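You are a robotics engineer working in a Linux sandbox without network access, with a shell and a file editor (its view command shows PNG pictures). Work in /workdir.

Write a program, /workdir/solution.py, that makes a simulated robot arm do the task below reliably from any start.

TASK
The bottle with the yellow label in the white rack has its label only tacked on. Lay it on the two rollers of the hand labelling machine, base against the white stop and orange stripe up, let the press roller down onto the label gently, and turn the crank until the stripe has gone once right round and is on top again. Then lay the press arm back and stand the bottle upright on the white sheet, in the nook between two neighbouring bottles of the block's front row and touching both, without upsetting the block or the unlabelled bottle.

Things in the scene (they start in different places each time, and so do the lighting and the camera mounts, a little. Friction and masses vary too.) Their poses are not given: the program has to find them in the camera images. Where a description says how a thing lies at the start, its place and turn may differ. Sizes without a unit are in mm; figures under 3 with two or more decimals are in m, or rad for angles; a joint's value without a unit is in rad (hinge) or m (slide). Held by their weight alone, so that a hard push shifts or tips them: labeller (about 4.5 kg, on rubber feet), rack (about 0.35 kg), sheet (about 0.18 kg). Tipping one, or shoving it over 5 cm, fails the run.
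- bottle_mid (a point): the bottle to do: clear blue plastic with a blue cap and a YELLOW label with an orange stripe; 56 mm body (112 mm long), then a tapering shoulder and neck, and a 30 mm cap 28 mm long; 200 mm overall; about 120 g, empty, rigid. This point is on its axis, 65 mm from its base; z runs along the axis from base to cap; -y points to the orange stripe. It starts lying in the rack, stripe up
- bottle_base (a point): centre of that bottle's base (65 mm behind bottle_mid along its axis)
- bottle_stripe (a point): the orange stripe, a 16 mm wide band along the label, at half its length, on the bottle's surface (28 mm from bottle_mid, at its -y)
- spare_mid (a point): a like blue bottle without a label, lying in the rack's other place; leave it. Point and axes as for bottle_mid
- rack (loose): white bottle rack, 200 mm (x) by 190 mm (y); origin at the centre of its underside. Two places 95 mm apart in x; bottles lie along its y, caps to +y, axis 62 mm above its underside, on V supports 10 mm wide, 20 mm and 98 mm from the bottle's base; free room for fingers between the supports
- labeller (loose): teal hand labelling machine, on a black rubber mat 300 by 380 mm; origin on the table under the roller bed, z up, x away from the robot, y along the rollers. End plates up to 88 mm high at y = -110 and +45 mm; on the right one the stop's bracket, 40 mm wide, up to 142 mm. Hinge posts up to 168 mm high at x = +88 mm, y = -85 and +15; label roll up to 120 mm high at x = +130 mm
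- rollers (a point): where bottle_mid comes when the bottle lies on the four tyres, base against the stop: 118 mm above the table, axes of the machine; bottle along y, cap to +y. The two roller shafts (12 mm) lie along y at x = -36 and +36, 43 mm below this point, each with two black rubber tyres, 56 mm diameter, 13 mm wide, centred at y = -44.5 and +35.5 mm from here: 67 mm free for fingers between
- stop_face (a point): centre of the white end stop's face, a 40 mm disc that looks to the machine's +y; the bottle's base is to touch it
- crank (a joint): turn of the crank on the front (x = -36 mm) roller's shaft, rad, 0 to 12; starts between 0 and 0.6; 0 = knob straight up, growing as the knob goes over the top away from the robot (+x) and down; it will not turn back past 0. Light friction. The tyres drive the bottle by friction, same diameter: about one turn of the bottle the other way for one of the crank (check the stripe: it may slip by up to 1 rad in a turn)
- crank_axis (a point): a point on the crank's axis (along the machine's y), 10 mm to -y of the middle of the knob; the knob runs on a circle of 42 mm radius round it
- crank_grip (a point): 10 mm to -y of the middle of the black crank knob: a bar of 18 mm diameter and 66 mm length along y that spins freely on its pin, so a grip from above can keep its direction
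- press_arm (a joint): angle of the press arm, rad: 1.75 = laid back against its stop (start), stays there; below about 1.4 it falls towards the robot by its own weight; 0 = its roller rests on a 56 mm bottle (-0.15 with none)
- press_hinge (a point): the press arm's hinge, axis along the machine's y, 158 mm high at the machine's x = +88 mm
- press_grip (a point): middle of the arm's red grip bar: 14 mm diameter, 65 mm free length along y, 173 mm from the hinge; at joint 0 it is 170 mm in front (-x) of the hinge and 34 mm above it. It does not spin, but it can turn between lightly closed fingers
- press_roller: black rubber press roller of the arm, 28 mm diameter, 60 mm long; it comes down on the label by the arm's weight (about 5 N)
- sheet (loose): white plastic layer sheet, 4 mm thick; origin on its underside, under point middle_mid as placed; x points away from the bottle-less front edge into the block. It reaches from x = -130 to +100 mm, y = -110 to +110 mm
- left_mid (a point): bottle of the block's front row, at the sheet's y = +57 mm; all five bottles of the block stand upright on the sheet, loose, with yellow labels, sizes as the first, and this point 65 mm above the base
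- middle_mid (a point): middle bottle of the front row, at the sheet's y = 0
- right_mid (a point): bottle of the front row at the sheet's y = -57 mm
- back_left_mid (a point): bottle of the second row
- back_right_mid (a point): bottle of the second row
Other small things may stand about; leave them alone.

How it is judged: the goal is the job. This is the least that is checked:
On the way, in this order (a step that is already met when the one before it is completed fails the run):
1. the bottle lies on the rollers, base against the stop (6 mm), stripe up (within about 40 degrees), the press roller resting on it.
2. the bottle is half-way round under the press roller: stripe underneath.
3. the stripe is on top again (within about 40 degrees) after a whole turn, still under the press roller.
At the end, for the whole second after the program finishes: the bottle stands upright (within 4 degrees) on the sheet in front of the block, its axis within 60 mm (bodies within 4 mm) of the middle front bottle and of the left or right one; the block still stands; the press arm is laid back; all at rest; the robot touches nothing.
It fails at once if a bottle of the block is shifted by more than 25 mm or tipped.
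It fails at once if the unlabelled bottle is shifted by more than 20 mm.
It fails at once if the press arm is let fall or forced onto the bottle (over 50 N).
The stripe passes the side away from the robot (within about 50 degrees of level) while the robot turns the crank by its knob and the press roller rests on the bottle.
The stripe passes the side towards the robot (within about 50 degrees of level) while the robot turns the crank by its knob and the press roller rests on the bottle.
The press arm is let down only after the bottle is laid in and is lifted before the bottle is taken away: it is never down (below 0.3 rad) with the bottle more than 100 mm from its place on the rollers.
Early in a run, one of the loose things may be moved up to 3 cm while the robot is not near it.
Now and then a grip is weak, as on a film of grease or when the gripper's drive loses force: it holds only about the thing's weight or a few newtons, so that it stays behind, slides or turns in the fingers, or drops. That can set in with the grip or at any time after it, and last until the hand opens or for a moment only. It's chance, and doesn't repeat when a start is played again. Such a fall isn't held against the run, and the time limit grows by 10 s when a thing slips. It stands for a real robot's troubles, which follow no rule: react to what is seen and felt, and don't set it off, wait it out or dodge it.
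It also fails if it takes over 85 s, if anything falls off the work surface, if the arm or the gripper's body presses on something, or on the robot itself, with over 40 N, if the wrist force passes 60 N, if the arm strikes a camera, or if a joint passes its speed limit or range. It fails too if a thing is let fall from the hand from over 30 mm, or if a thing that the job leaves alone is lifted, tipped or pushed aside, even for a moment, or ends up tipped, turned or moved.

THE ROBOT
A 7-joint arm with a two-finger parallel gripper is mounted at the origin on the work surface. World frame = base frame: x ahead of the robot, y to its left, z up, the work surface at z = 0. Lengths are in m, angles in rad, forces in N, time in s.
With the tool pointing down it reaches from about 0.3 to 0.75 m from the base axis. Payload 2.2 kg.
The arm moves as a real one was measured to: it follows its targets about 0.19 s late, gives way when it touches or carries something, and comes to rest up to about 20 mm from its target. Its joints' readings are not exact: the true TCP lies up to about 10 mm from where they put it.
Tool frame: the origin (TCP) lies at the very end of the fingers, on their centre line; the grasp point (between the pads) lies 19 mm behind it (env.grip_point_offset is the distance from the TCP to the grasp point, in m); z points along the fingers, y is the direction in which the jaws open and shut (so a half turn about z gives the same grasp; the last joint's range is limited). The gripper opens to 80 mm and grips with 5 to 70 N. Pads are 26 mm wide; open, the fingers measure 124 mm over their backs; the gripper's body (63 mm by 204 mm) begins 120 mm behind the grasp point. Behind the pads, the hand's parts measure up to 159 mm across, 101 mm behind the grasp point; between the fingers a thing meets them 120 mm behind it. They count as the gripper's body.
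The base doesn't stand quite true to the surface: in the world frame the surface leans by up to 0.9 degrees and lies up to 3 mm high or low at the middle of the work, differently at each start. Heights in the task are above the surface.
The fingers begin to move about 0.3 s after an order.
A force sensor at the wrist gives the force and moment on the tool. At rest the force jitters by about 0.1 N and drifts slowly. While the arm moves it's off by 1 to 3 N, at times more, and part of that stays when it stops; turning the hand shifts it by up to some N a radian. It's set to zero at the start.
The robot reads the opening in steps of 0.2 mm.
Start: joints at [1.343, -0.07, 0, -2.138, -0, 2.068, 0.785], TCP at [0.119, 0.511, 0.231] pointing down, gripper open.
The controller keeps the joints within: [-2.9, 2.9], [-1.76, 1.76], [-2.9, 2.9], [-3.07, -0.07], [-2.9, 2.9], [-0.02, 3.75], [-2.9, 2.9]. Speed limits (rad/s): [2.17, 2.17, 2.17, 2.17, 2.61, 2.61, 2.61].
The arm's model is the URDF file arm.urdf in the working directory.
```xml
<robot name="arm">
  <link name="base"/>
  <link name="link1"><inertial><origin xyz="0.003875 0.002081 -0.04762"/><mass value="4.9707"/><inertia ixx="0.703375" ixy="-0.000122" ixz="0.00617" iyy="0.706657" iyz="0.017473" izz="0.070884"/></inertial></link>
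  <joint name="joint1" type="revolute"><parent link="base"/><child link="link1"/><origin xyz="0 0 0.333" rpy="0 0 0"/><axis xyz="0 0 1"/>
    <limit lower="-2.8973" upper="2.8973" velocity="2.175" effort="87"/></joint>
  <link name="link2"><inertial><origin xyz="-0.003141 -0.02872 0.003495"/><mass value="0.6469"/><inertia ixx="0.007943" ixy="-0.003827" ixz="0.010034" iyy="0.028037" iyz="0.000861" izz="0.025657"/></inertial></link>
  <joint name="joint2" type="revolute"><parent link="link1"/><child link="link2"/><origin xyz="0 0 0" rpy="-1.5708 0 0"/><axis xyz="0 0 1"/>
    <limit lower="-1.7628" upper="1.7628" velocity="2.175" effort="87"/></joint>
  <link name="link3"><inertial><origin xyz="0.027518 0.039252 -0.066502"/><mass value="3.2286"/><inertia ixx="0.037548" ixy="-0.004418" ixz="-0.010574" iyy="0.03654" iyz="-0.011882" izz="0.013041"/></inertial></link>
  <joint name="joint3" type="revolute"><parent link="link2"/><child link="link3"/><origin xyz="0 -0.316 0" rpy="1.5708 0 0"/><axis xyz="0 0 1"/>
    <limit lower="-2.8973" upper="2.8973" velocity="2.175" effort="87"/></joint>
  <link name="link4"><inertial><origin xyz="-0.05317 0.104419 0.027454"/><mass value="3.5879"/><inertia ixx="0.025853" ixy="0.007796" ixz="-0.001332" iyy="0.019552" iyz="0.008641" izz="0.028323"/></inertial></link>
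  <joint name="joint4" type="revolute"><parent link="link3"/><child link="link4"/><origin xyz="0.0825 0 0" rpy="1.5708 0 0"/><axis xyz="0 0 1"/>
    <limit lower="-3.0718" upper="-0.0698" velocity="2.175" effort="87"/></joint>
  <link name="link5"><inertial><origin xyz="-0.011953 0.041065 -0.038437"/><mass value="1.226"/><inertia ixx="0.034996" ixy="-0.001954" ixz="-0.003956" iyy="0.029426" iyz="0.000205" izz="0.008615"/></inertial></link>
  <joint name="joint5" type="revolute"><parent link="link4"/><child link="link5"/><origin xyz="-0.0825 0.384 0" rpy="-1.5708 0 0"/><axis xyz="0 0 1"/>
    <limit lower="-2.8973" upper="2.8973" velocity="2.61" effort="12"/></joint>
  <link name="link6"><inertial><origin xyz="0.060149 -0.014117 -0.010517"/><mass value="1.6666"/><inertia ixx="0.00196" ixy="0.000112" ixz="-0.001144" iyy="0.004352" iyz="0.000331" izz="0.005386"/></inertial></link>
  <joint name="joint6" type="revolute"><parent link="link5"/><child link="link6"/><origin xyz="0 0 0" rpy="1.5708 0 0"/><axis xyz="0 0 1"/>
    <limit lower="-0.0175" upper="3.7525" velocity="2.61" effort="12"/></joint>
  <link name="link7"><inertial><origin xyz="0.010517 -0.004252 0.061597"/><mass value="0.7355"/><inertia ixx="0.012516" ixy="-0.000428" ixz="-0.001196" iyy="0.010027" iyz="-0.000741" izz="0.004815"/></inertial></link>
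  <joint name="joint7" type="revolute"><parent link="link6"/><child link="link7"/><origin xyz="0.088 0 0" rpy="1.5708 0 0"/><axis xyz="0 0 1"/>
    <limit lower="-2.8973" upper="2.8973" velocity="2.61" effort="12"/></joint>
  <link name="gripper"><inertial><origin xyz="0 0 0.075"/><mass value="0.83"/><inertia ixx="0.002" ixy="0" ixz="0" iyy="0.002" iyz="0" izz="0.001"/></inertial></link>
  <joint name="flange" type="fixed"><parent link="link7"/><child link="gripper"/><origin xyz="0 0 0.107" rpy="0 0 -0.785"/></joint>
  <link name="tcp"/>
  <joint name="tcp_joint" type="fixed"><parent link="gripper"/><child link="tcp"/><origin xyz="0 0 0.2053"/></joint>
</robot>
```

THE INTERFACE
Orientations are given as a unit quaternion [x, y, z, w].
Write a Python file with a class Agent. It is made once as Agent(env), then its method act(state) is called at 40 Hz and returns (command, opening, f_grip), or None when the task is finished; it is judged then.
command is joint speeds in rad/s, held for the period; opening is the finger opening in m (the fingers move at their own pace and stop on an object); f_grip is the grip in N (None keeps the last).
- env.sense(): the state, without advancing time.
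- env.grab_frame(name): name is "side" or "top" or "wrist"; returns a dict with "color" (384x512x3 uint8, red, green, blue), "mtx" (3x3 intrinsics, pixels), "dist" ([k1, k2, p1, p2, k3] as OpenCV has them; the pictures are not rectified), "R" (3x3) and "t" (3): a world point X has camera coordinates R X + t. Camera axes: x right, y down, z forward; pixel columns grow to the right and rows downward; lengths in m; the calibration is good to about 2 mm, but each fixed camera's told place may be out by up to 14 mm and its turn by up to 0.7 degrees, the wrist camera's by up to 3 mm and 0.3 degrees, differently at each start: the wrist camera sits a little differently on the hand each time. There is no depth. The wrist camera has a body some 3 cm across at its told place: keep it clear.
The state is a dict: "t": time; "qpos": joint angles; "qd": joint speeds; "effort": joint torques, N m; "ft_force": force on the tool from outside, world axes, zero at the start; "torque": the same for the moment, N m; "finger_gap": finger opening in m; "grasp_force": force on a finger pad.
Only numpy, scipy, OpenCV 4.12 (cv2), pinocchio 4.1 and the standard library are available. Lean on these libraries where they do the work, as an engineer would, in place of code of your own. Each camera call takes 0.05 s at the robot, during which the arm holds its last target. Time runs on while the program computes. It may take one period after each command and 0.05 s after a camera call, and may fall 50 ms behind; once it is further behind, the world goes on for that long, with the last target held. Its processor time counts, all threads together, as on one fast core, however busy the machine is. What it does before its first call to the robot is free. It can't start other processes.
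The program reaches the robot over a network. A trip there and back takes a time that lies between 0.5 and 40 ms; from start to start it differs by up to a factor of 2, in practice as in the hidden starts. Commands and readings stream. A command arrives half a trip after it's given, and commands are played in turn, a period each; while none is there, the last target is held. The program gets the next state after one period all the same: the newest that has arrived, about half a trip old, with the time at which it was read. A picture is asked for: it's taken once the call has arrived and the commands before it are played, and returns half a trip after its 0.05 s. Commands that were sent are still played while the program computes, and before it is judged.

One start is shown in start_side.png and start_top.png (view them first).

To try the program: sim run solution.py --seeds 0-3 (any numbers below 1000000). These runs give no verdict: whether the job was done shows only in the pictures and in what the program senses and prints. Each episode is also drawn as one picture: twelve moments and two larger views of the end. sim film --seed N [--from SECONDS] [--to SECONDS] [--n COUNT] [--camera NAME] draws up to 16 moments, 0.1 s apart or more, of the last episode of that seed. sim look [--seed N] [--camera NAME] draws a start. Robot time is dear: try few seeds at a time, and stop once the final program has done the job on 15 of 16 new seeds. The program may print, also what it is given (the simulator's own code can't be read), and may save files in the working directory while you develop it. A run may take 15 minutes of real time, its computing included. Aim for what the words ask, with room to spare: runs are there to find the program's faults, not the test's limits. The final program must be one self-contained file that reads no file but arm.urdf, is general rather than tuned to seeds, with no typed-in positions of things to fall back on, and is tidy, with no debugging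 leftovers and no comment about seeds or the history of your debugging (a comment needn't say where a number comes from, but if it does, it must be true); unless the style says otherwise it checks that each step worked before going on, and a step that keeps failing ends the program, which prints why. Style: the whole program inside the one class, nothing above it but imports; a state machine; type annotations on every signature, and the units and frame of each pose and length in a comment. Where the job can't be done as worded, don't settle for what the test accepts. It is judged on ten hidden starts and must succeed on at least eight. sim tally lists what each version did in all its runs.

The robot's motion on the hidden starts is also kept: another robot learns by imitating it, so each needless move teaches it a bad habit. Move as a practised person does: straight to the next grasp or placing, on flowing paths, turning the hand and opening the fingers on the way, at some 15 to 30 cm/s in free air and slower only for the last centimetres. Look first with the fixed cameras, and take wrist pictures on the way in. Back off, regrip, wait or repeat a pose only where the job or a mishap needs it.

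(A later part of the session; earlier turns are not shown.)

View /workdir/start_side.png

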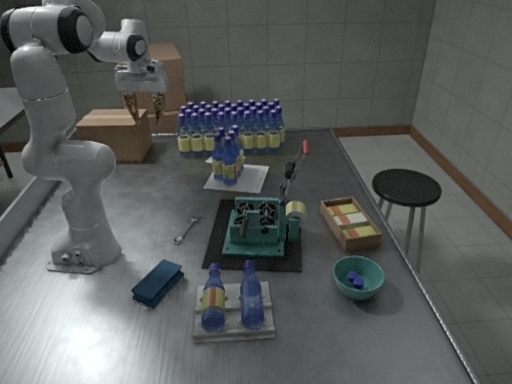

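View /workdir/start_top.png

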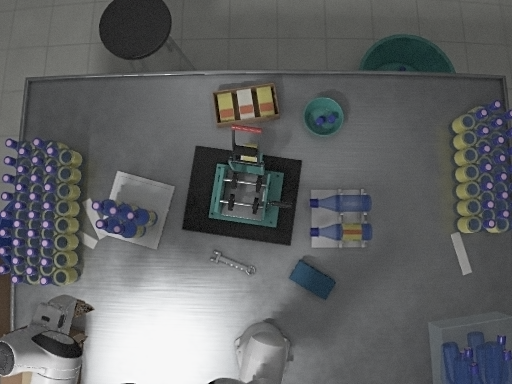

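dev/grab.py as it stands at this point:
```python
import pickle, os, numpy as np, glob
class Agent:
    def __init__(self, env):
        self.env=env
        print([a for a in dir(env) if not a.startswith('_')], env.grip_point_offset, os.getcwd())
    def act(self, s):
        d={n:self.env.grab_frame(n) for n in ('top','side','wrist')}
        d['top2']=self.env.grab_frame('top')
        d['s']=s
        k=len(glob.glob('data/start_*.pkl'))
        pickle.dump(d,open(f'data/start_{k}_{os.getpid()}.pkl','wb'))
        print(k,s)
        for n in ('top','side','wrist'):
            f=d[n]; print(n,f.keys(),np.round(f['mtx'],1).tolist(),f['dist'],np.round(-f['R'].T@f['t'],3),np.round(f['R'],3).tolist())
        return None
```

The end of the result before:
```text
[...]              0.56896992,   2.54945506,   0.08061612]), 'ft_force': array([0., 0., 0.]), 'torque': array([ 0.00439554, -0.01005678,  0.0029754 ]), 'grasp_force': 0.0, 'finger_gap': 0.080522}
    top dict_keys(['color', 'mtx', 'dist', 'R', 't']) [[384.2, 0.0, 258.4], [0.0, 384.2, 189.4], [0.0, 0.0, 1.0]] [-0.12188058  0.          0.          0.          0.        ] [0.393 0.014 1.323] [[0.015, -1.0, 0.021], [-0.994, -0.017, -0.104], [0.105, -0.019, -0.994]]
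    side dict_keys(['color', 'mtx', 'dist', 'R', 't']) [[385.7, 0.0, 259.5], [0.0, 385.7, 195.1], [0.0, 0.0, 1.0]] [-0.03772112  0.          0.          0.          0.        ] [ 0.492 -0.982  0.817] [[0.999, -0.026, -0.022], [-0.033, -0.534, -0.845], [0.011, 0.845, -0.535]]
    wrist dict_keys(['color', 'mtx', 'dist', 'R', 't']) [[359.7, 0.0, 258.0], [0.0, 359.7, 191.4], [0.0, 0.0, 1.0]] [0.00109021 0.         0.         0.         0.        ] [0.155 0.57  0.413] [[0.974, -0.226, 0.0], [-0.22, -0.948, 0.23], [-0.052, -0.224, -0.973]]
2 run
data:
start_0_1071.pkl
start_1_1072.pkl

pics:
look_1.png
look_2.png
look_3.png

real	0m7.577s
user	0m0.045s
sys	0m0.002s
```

```bash
cd /workdir; rm data/*; cat > dev/grab.py <<'E'
import pickle, numpy as np
class Agent:
    def __init__(self, env):
        self.env=env
    def act(self, s):
        d={n:self.env.grab_frame(n) for n in ('top','side','wrist')}
        d['s']=s
        tag='%06d'%(int(abs(d['top']['t'][0])*1e9)%1000000)
        pickle.dump(d,open(f'data/start_{tag}.pkl','wb'))
        print('TAG',tag)
        return None
E
sim run dev/grab.py --seeds 0-23 > dev/grab.log; python3 - <<'E'
import re,os,json
t=open('/workdir/dev/grab.log').read()
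m={}
for s,tag in re.findall(r'seed (\d+):.*?TAG (\d+)',t,re.S):
    os.rename(f'/workdir/data/start_{tag}.pkl',f'/workdir/data/s{s}.pkl'); m[tag]=int(s)
json.dump(m,open('/workdir/data/tags.json','w')); print(m)
import pickle,cv2,numpy as np
for cam,crop in (('top',(slice(70,310),slice(60,460))),('side',(slice(110,384),slice(130,400)))):
  for b in range(2):
    ims=[pickle.load(open(f'/workdir/data/s{i}.pkl','rb'))[cam]['color'][crop] for i in range(12*b,12*b+12)]
    n=3 if cam=='top' else 4
    g=np.vstack([np.hstack(ims[i:i+n]) for i in range(0,12,n)])
    cv2.imwrite(f'/workdir/pics/m_{cam}{b}.png',cv2.resize(g[...,::-1],None,fx=1.4,fy=1.4,interpolation=cv2.INTER_CUBIC))
E
```

View /workdir/pics/m_top0.png

View /workdir/pics/m_top1.png

View /workdir/pics/m_side0.png

```text
{'140692': 0, '329453': 1, '105229': 2, '610882': 3, '945616': 4, '341867': 5, '649057': 6, '685392': 7, '147567': 8, '705869': 9, '668683': 10, '722847': 11, '873770': 12, '712284': 13, '345370': 14, '250127': 15, '716007': 16, '698413': 17, '293405': 18, '156460': 19, '477797': 20, '276818': 21, '093454': 22, '770649': 23}
```

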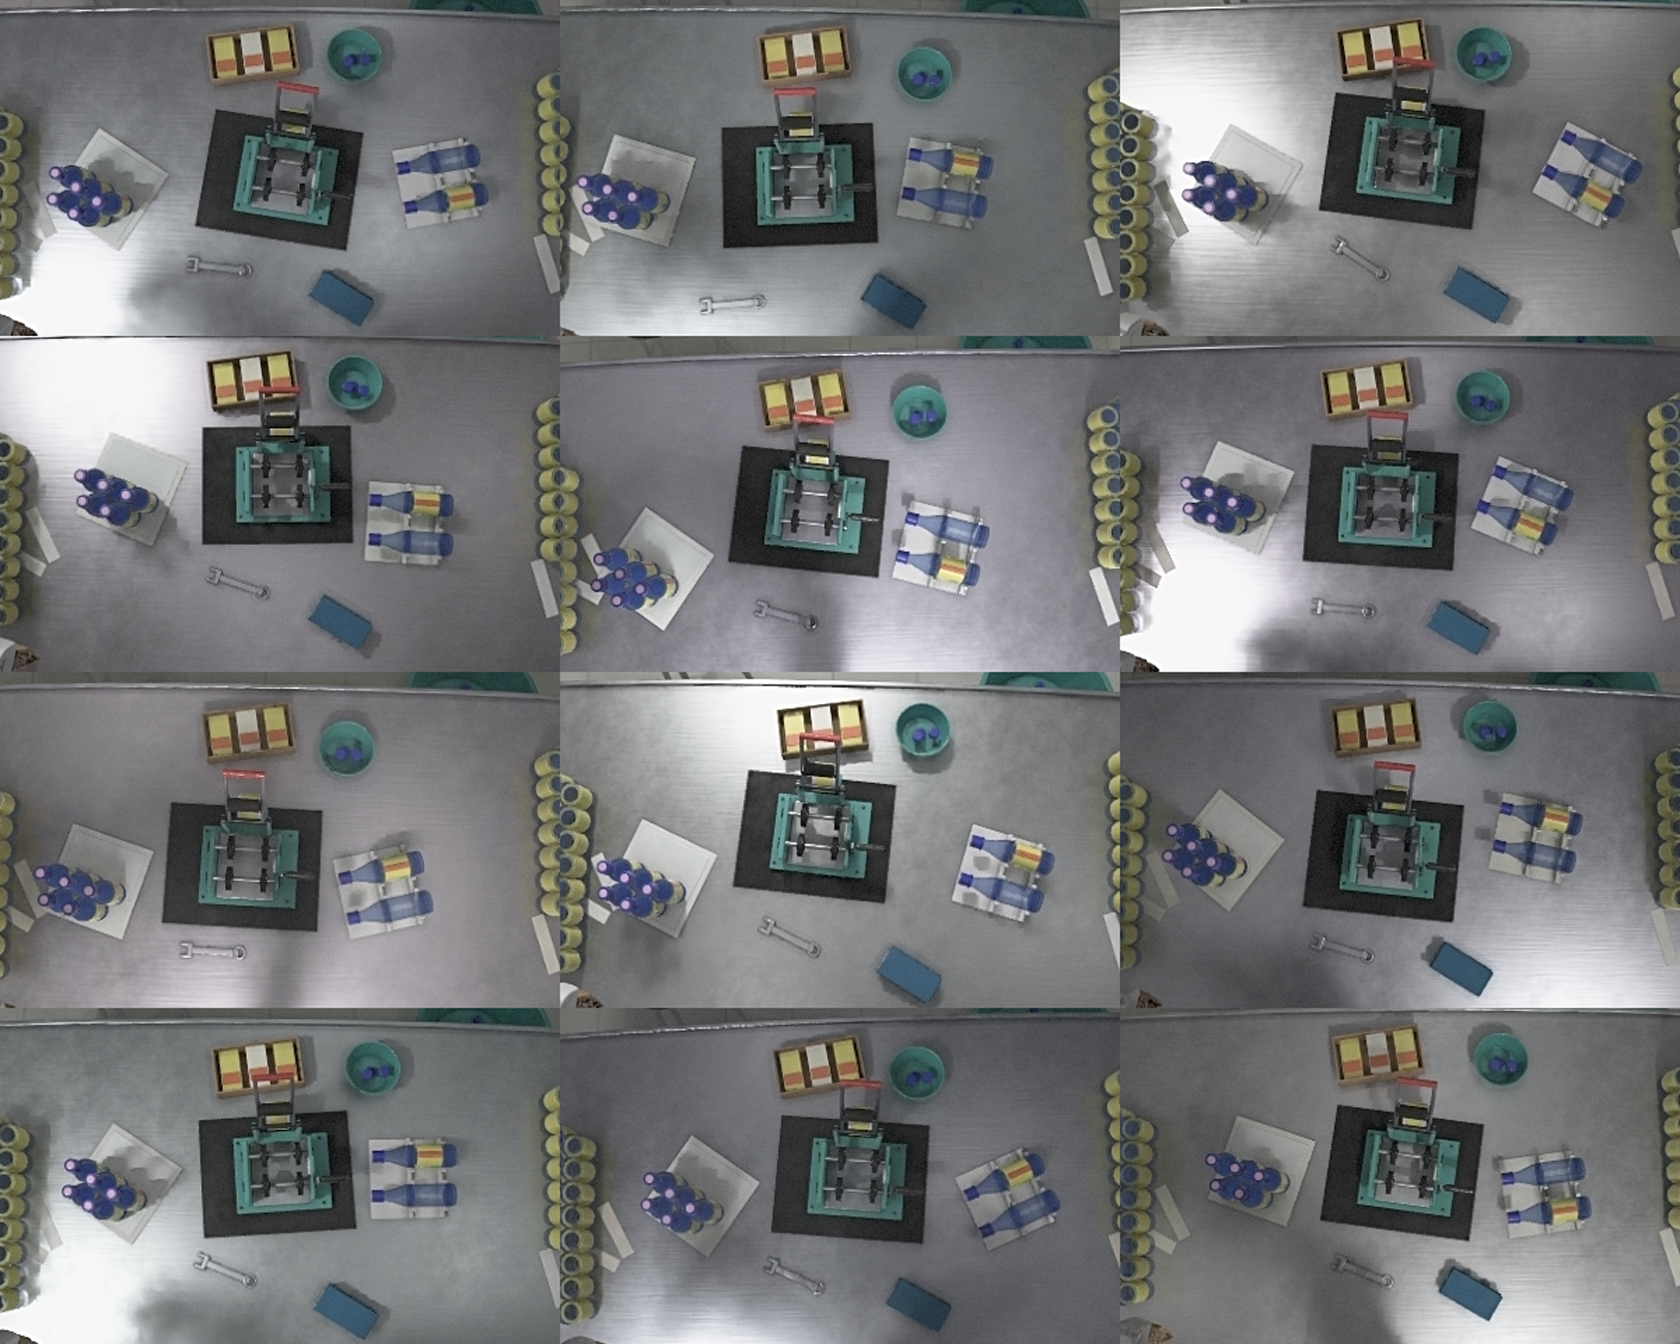

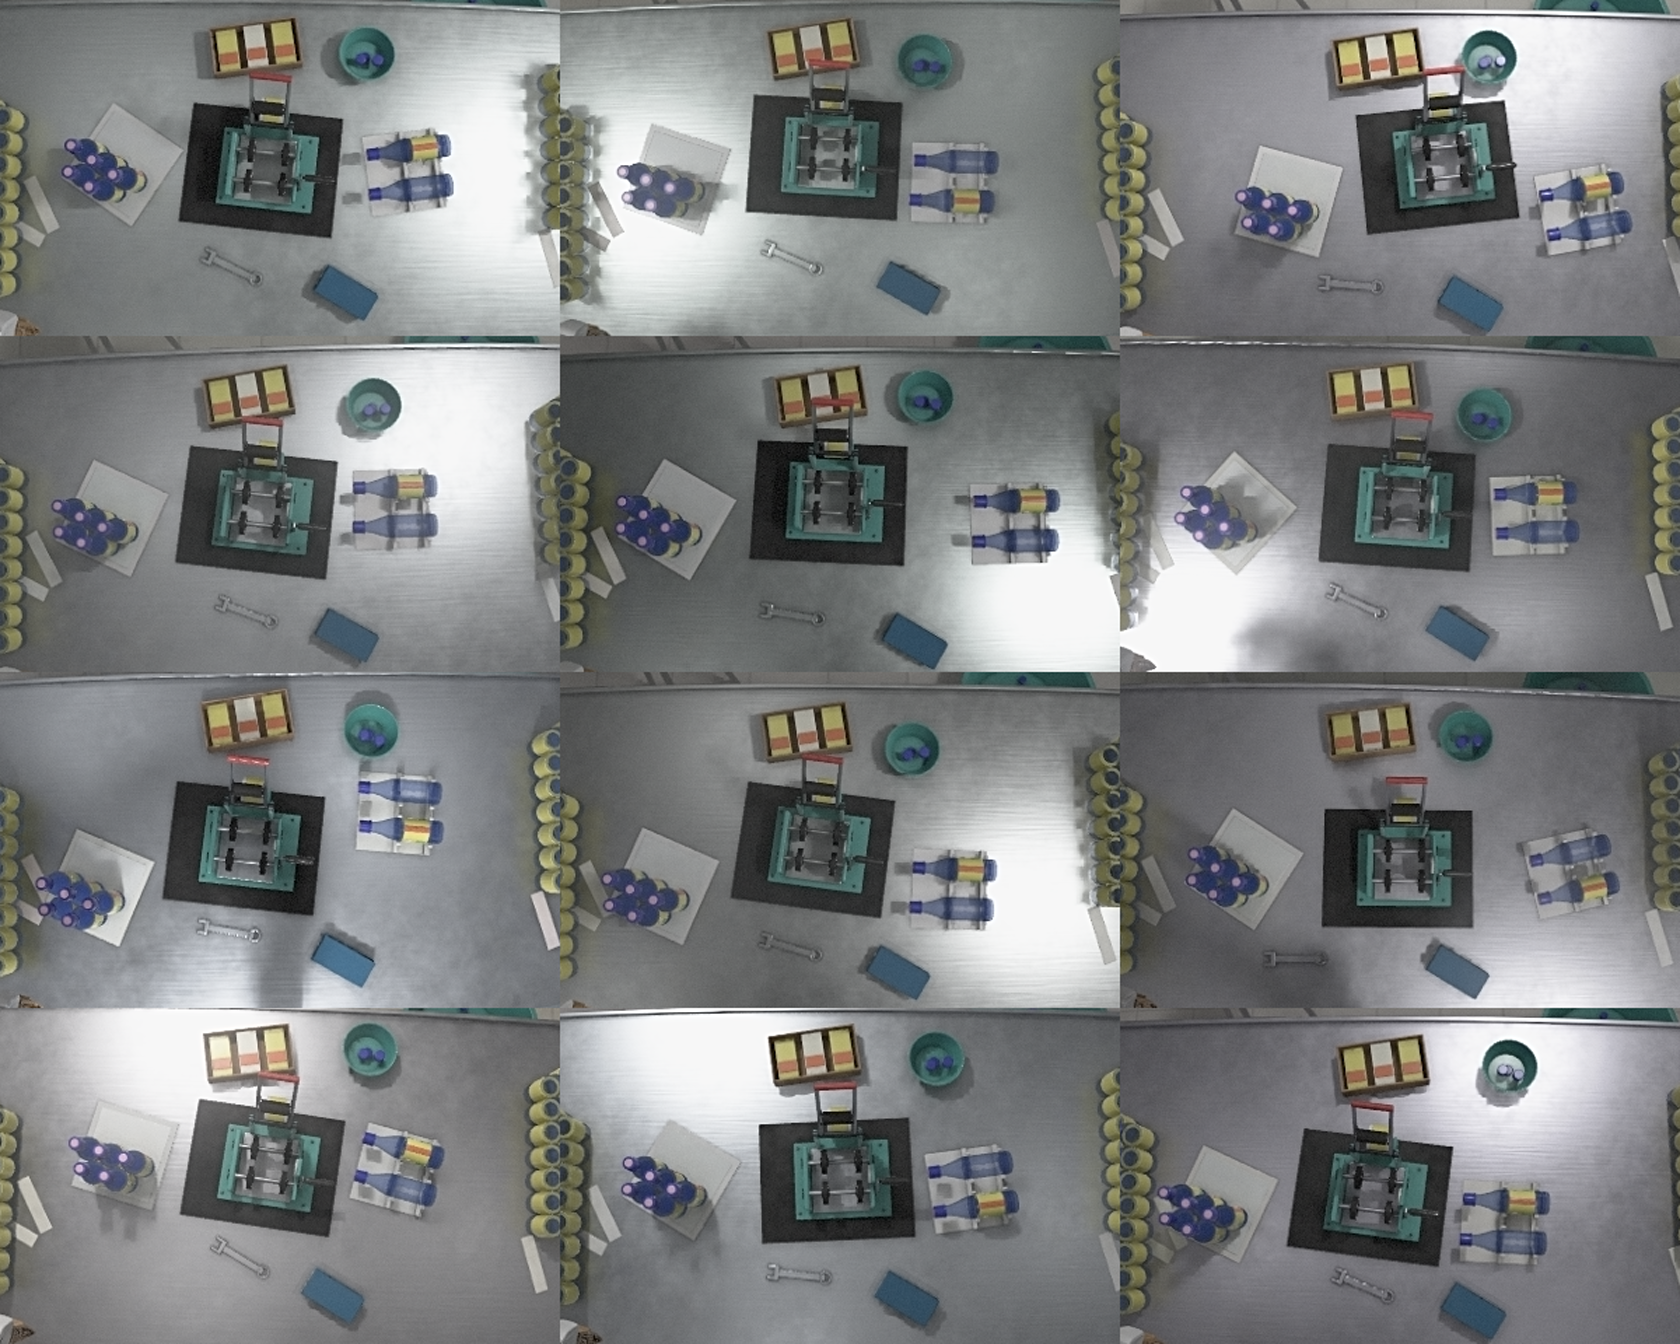

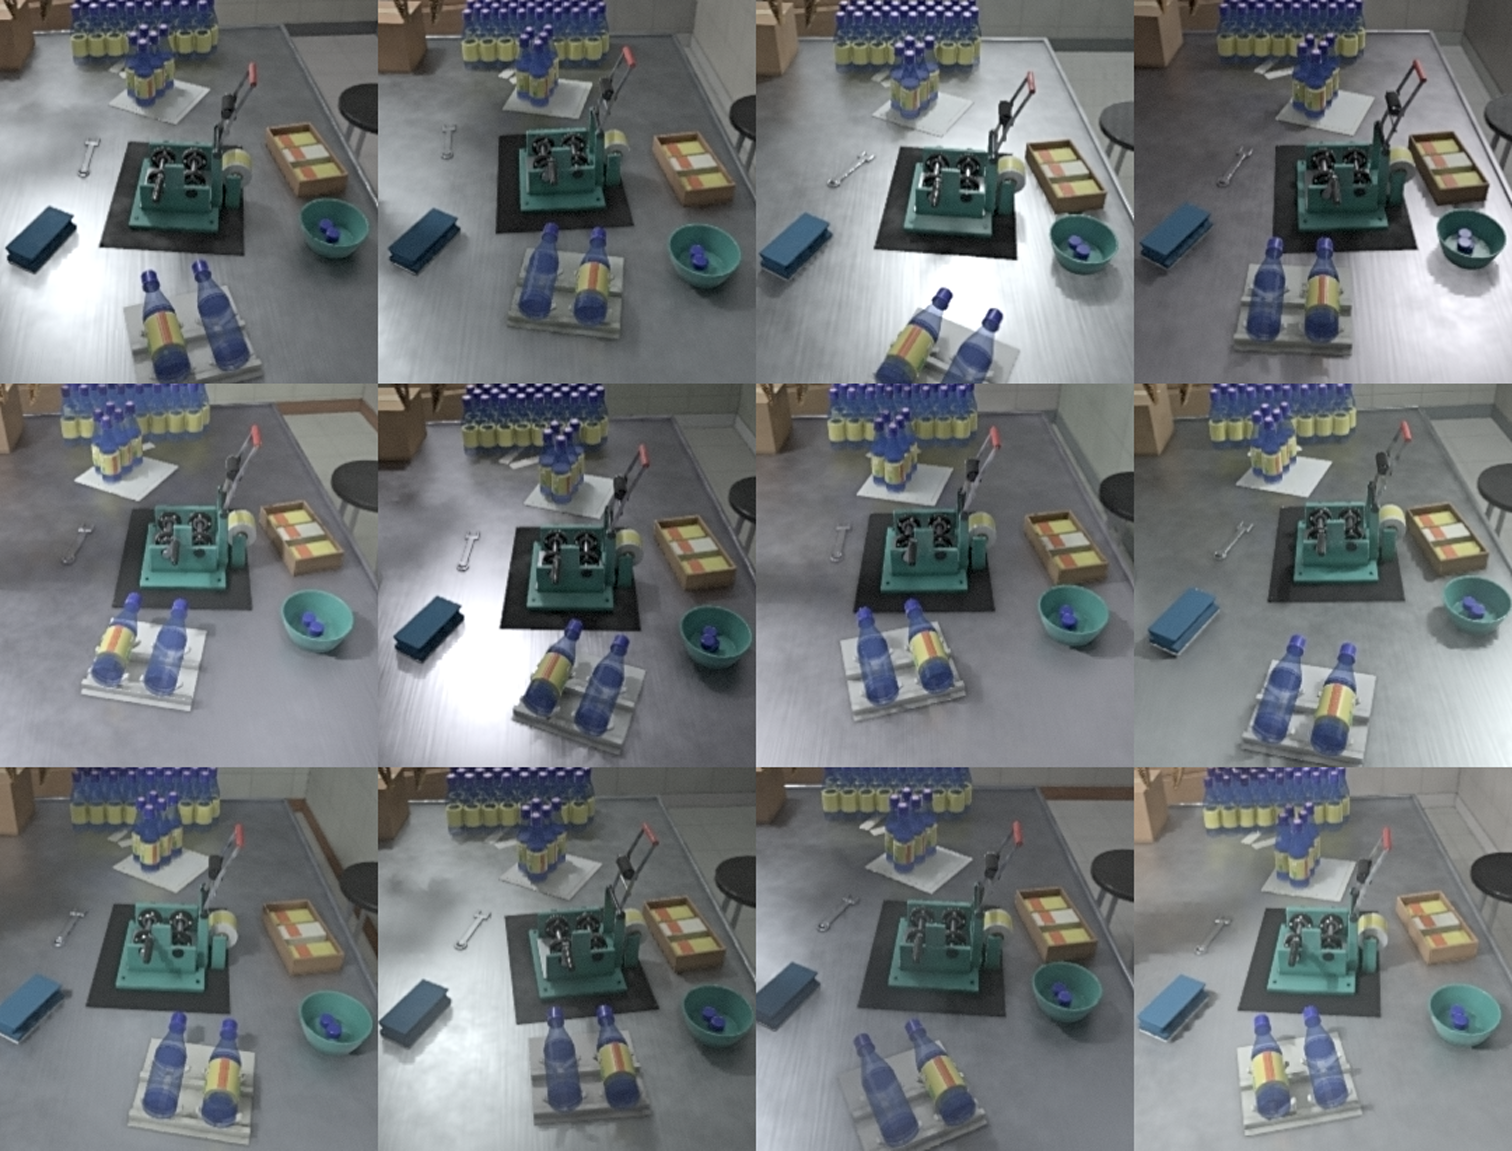

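```bash
cd /workdir; cat > dev/u.py <<'E'
import pickle,cv2,numpy as np
np.set_printoptions(precision=4,suppress=True,linewidth=170)
def load(i): return pickle.load(open(f'/workdir/data/s{i}.pkl','rb'))
def proj(f,X):
    X=np.asarray(X,float); c=X@f['R'].T+f['t']; n=c[...,:2]/c[...,2:]
    n=n*(1+f['dist'][0]*(n**2).sum(-1,keepdims=True))
    return n*f['mtx'][0,0]+f['mtx'][:2,2]
def ray(f,uv):
    n=cv2.undistortPoints(np.asarray(uv,float).reshape(-1,1,2),f['mtx'],f['dist']).reshape(-1,2)
    return -f['R'].T@f['t'],np.c_[n,np.ones(len(n))]@f['R']
def back(f,uv,z):
    o,d=ray(f,uv); return o+d*((z-o[2])/d[:,2:])
def ortho(f,c,z,half,res):
    a=np.arange(half,-half,-res); X=np.stack(np.broadcast_arrays(c[0]+a[:,None],c[1]+a[None,:],z),-1)
    uv=proj(f,X).astype(np.float32); return cv2.remap(f['color'],uv[...,0],uv[...,1],cv2.INTER_CUBIC)
def save(n,im,s=1): cv2.imwrite(f'/workdir/pics/{n}.png',cv2.resize(np.ascontiguousarray(im[...,::-1]),None,fx=s,fy=s,interpolation=cv2.INTER_CUBIC))
def grid(ims,n):
    ims=list(ims)
    while len(ims)%n: ims.append(np.zeros_like(ims[0]))
    return np.vstack([np.hstack(ims[i:i+n]) for i in range(0,len(ims),n)])
E
cd dev; python3 - <<'E'
from u import *
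import pinocchio as pin
d=load(0)
m=pin.buildModelFromUrdf('../arm.urdf');D=m.createData();pin.framesForwardKinematics(m,D,d['s']['qpos']);T=D.oMf[m.getFrameId('tcp')]
print(T)
for i in range(4):
  d=load(i);pin.framesForwardKinematics(m,D,d['s']['qpos']);T=D.oMf[m.getFrameId('tcp')]
  w=d['wrist'];print(T.rotation.T@(-w['R'].T@w['t']-T.translation)); print((T.rotation.T@w['R'].T).ravel())
d=load(0)
f=d['top']
save('a',np.vstack([np.hstack([ortho(f,(0.5,0.4),0.204,0.2,0.0008),ortho(f,(0.55,0),0.1,0.25,0.001),ortho(f,(0.5,-0.4),0.062,0.2,0.0008)]),cv2.resize(d['side']['color'][130:230,170:470],None,fx=5,fy=5,interpolation=cv2.INTER_CUBIC),cv2.resize(d['side']['color'][200:300,170:470],None,fx=5,fy=5,interpolation=cv2.INTER_CUBIC)]))
E
```

View /workdir/pics/a.png

```text
  R =
    0.225852     0.974161   -0.0012291
    0.974146    -0.225856  -0.00528541
 -0.00542644 -3.59707e-06    -0.999985
  p = 0.118371 0.510687  0.22839

[ 0.065   0.0224 -0.1848]
[ 0.0001 -0.9745 -0.2246  1.      0.      0.0003 -0.0003 -0.2246  0.9745]
[ 0.065   0.0224 -0.1848]
[ 0.0001 -0.9745 -0.2246  1.     -0.      0.0003 -0.0003 -0.2246  0.9745]
[ 0.0649  0.0225 -0.1848]
[-0.     -0.9744 -0.2246  1.     -0.0001  0.0003 -0.0003 -0.2246  0.9744]
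[ 0.0649  0.0224 -0.1848]
[ 0.0001 -0.9745 -0.2246  1.      0.      0.0004 -0.0004 -0.2246  0.9745]
```

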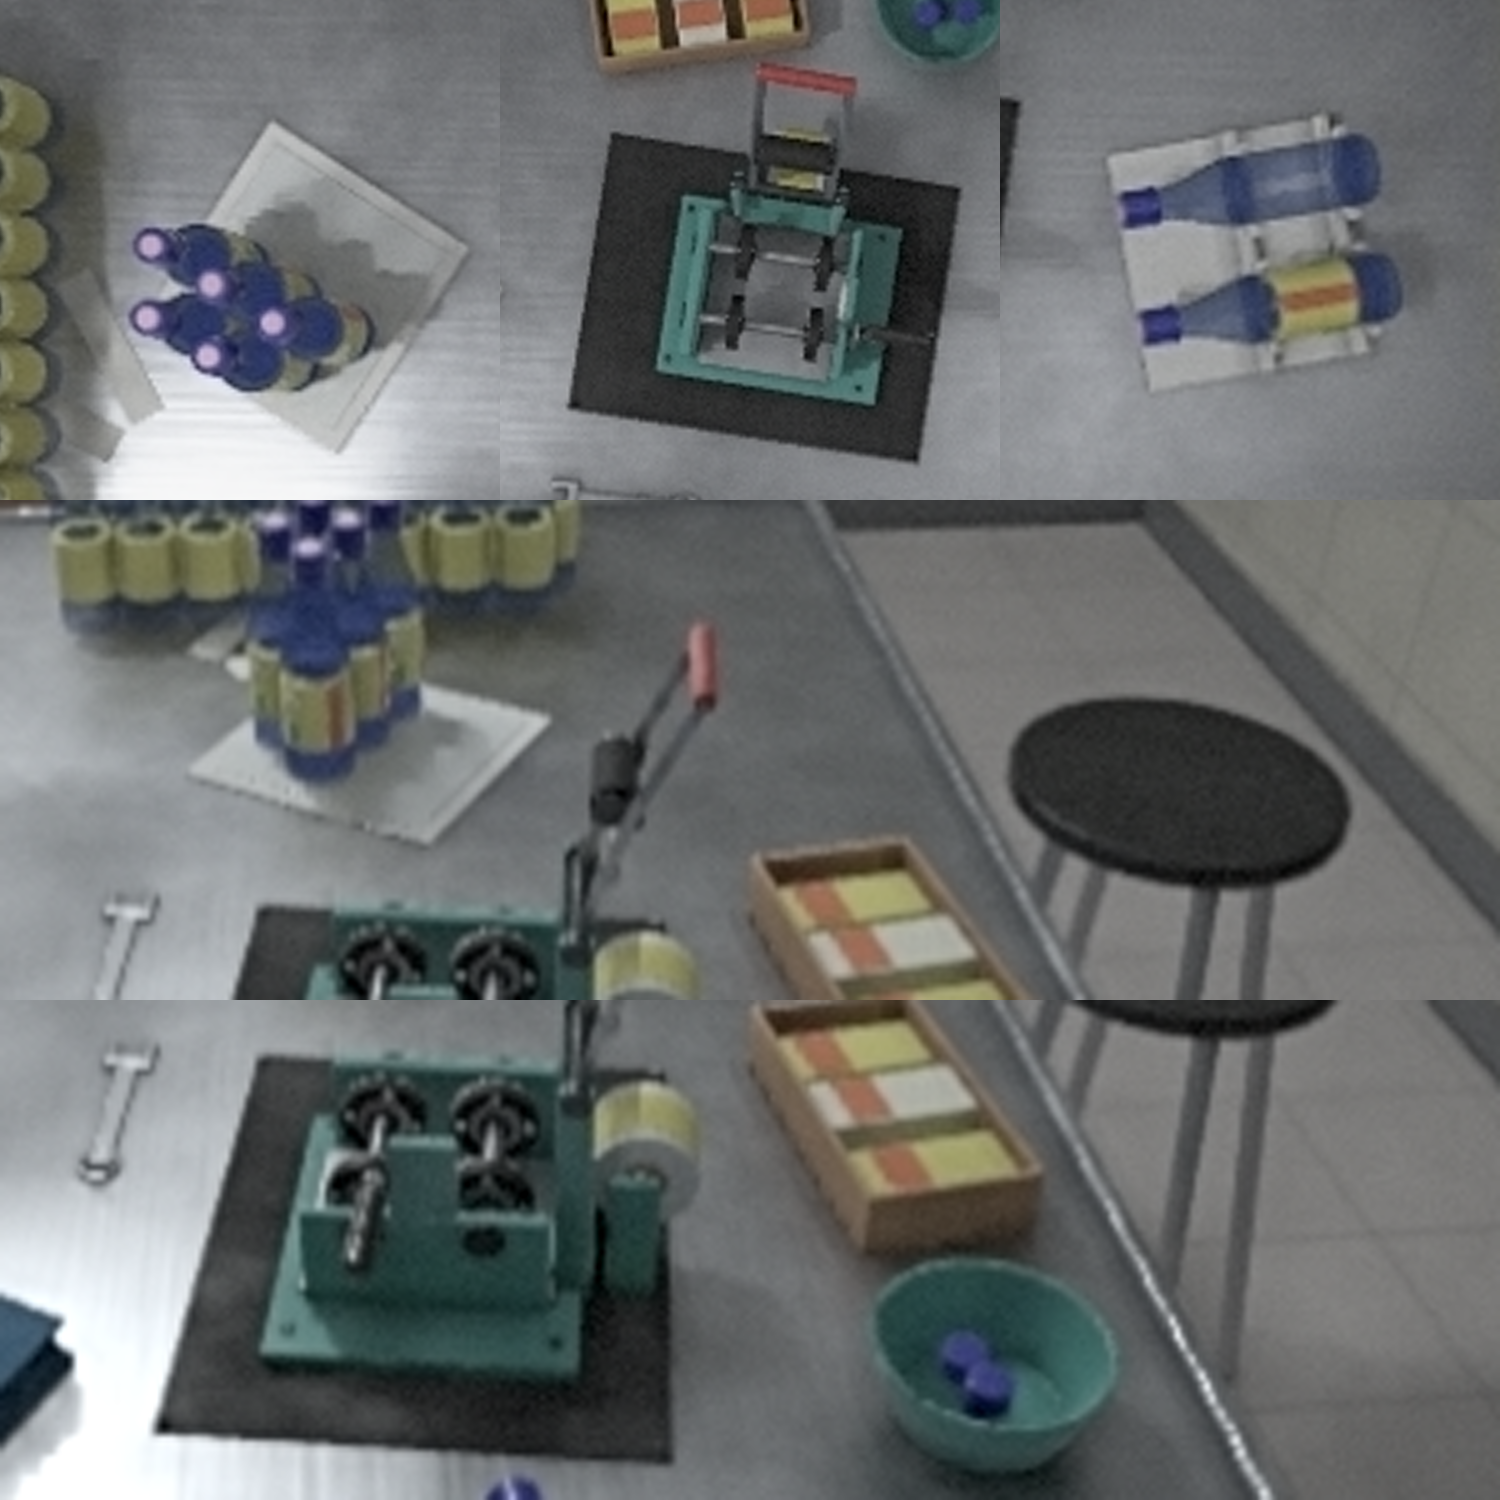

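```bash
cd /workdir; cat > dev/probe.py <<'E'
import pickle, numpy as np, pinocchio as pin
from scipy.spatial.transform import Rotation as Ro, Slerp
def Rz(a): return Ro.from_euler('z',a,degrees=True).as_matrix()
def Rx(a): return Ro.from_euler('x',a,degrees=True).as_matrix()
def Ry(a): return Ro.from_euler('y',a,degrees=True).as_matrix()
D0=np.diag([1.,-1,-1])
def tool(yaw,lean=0): return Rz(yaw)@Rx(-lean)@Rz(-90)@D0
class Agent:
    def __init__(s, env):
        s.env=env; s.m=pin.buildModelFromUrdf('arm.urdf'); s.d=s.m.createData(); s.f=s.m.getFrameId('tcp')
        s.g=None; s.log=[]; s.fr=[]; s.op=0.08
    def fk(s,q):
        pin.framesForwardKinematics(s.m,s.d,q); T=s.d.oMf[s.f]; return T.translation.copy(),T.rotation.copy()
    def ik(s,p,R,q):
        q=q.copy()
        for i in range(4):
            a,b=s.fk(q); e=np.r_[p-a,pin.log3(R@b.T)]
            J=pin.computeFrameJacobian(s.m,s.d,q,s.f,pin.LOCAL_WORLD_ALIGNED)
            Ji=J.T@np.linalg.inv(J@J.T+1e-5*np.eye(6))
            n=np.zeros(7); n[2]=-0.02*q[2]
            q+=Ji@e+(np.eye(7)-Ji@J)@n
        return q
    def move(s,p,R,T,hold=0.6,pics=('wrist',)):
        p0,R0=s.fk(s.qt); w=pin.log3(R@R0.T); n=int(T*40); p=np.array(p)
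        for i in range(1,n+1):
            u=i/n; u=u**3*(10-15*u+6*u*u)
            yield s.ik(p0+(p-p0)*u,pin.exp3(w*u)@R0,s.qt)
            if i==n//2 and pics: s.fr.append((s.s,'wristmoving',s.env.grab_frame('wrist'),s.env.sense()))
        for i in range(int(hold*40)): yield s.qt
        for c in pics: s.fr.append((s.s,c,s.env.grab_frame(c),s.env.sense()))
    def run(s):
        yield from s.move((0.33,0.38,0.36),tool(60),1.6)
        yield from s.move((0.45,0.36,0.30),tool(20),1.2)
        yield from s.move((0.45,0.05,0.33),tool(-8),1.6)
        yield from s.move((0.45,-0.03,0.25),tool(-8),1.0)
        yield from s.move((0.45,-0.17,0.2),tool(-8),1.0,pics=('wrist','top','side'))
        yield from s.move((0.463,-0.453,0.2),tool(10),1.6)
        yield from s.move((0.463,-0.453,0.13),tool(10),1.0,1.5)
        for d in ((.003,0,0),(.006,0,0),(.009,0,0),(0,0,0),(0,.003,0),(0,.006,0),(0,0,0),(0,0,.003),(0,0,.006),(0,0,0)):
            yield from s.move(np.array((0.463,-0.453,0.13))+d,tool(10),.1,.6,())
        yield from s.move((0.463,-0.41,0.16),tool(10,40),1.4)
        yield from s.move((0.47,-0.03,0.25),tool(-8,40),2.0)
        s.op=0.0
        yield from s.move((0.50,0.08,0.2),tool(-8,45),1.2,1.2,pics=('wrist','top','side'))
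    def act(s, st):
        s.s=st
        if s.g is None: s.qt=st['qpos'].copy(); s.g=s.run()
        q=next(s.g,None)
        if q is None:
            pickle.dump((s.log,s.fr),open('data/probe.pkl','wb')); return None
        v=(q-s.qt)*40; s.qt=q; s.log.append((st,q.copy(),s.op))
        return v,s.op,20
E
sim run dev/probe.py --seeds 0; cd dev; python3 - <<'E'
from u import *
log,fr=pickle.load(open('../data/probe.pkl','rb'))
save('a',grid([f[2]['color'] for f in fr if f[1]!='wristmoving'],4))
save('b',grid([f[2]['color'] for f in fr if f[1]=='wristmoving'],4))
E
```

View /workdir/pics/a.png

View /workdir/pics/b.png

```text
seed 0: ran (30.71 s, 0.06 s of it while the program computed)
  peaks (forces smoothed over 0.04 s; joint_speed as a share of its limit): {'wrist_N': 1.58, 'joint_speed': 0.72}
seed 0 drawn, picture: /workdir/pics/film_27_0.png
1 run
```

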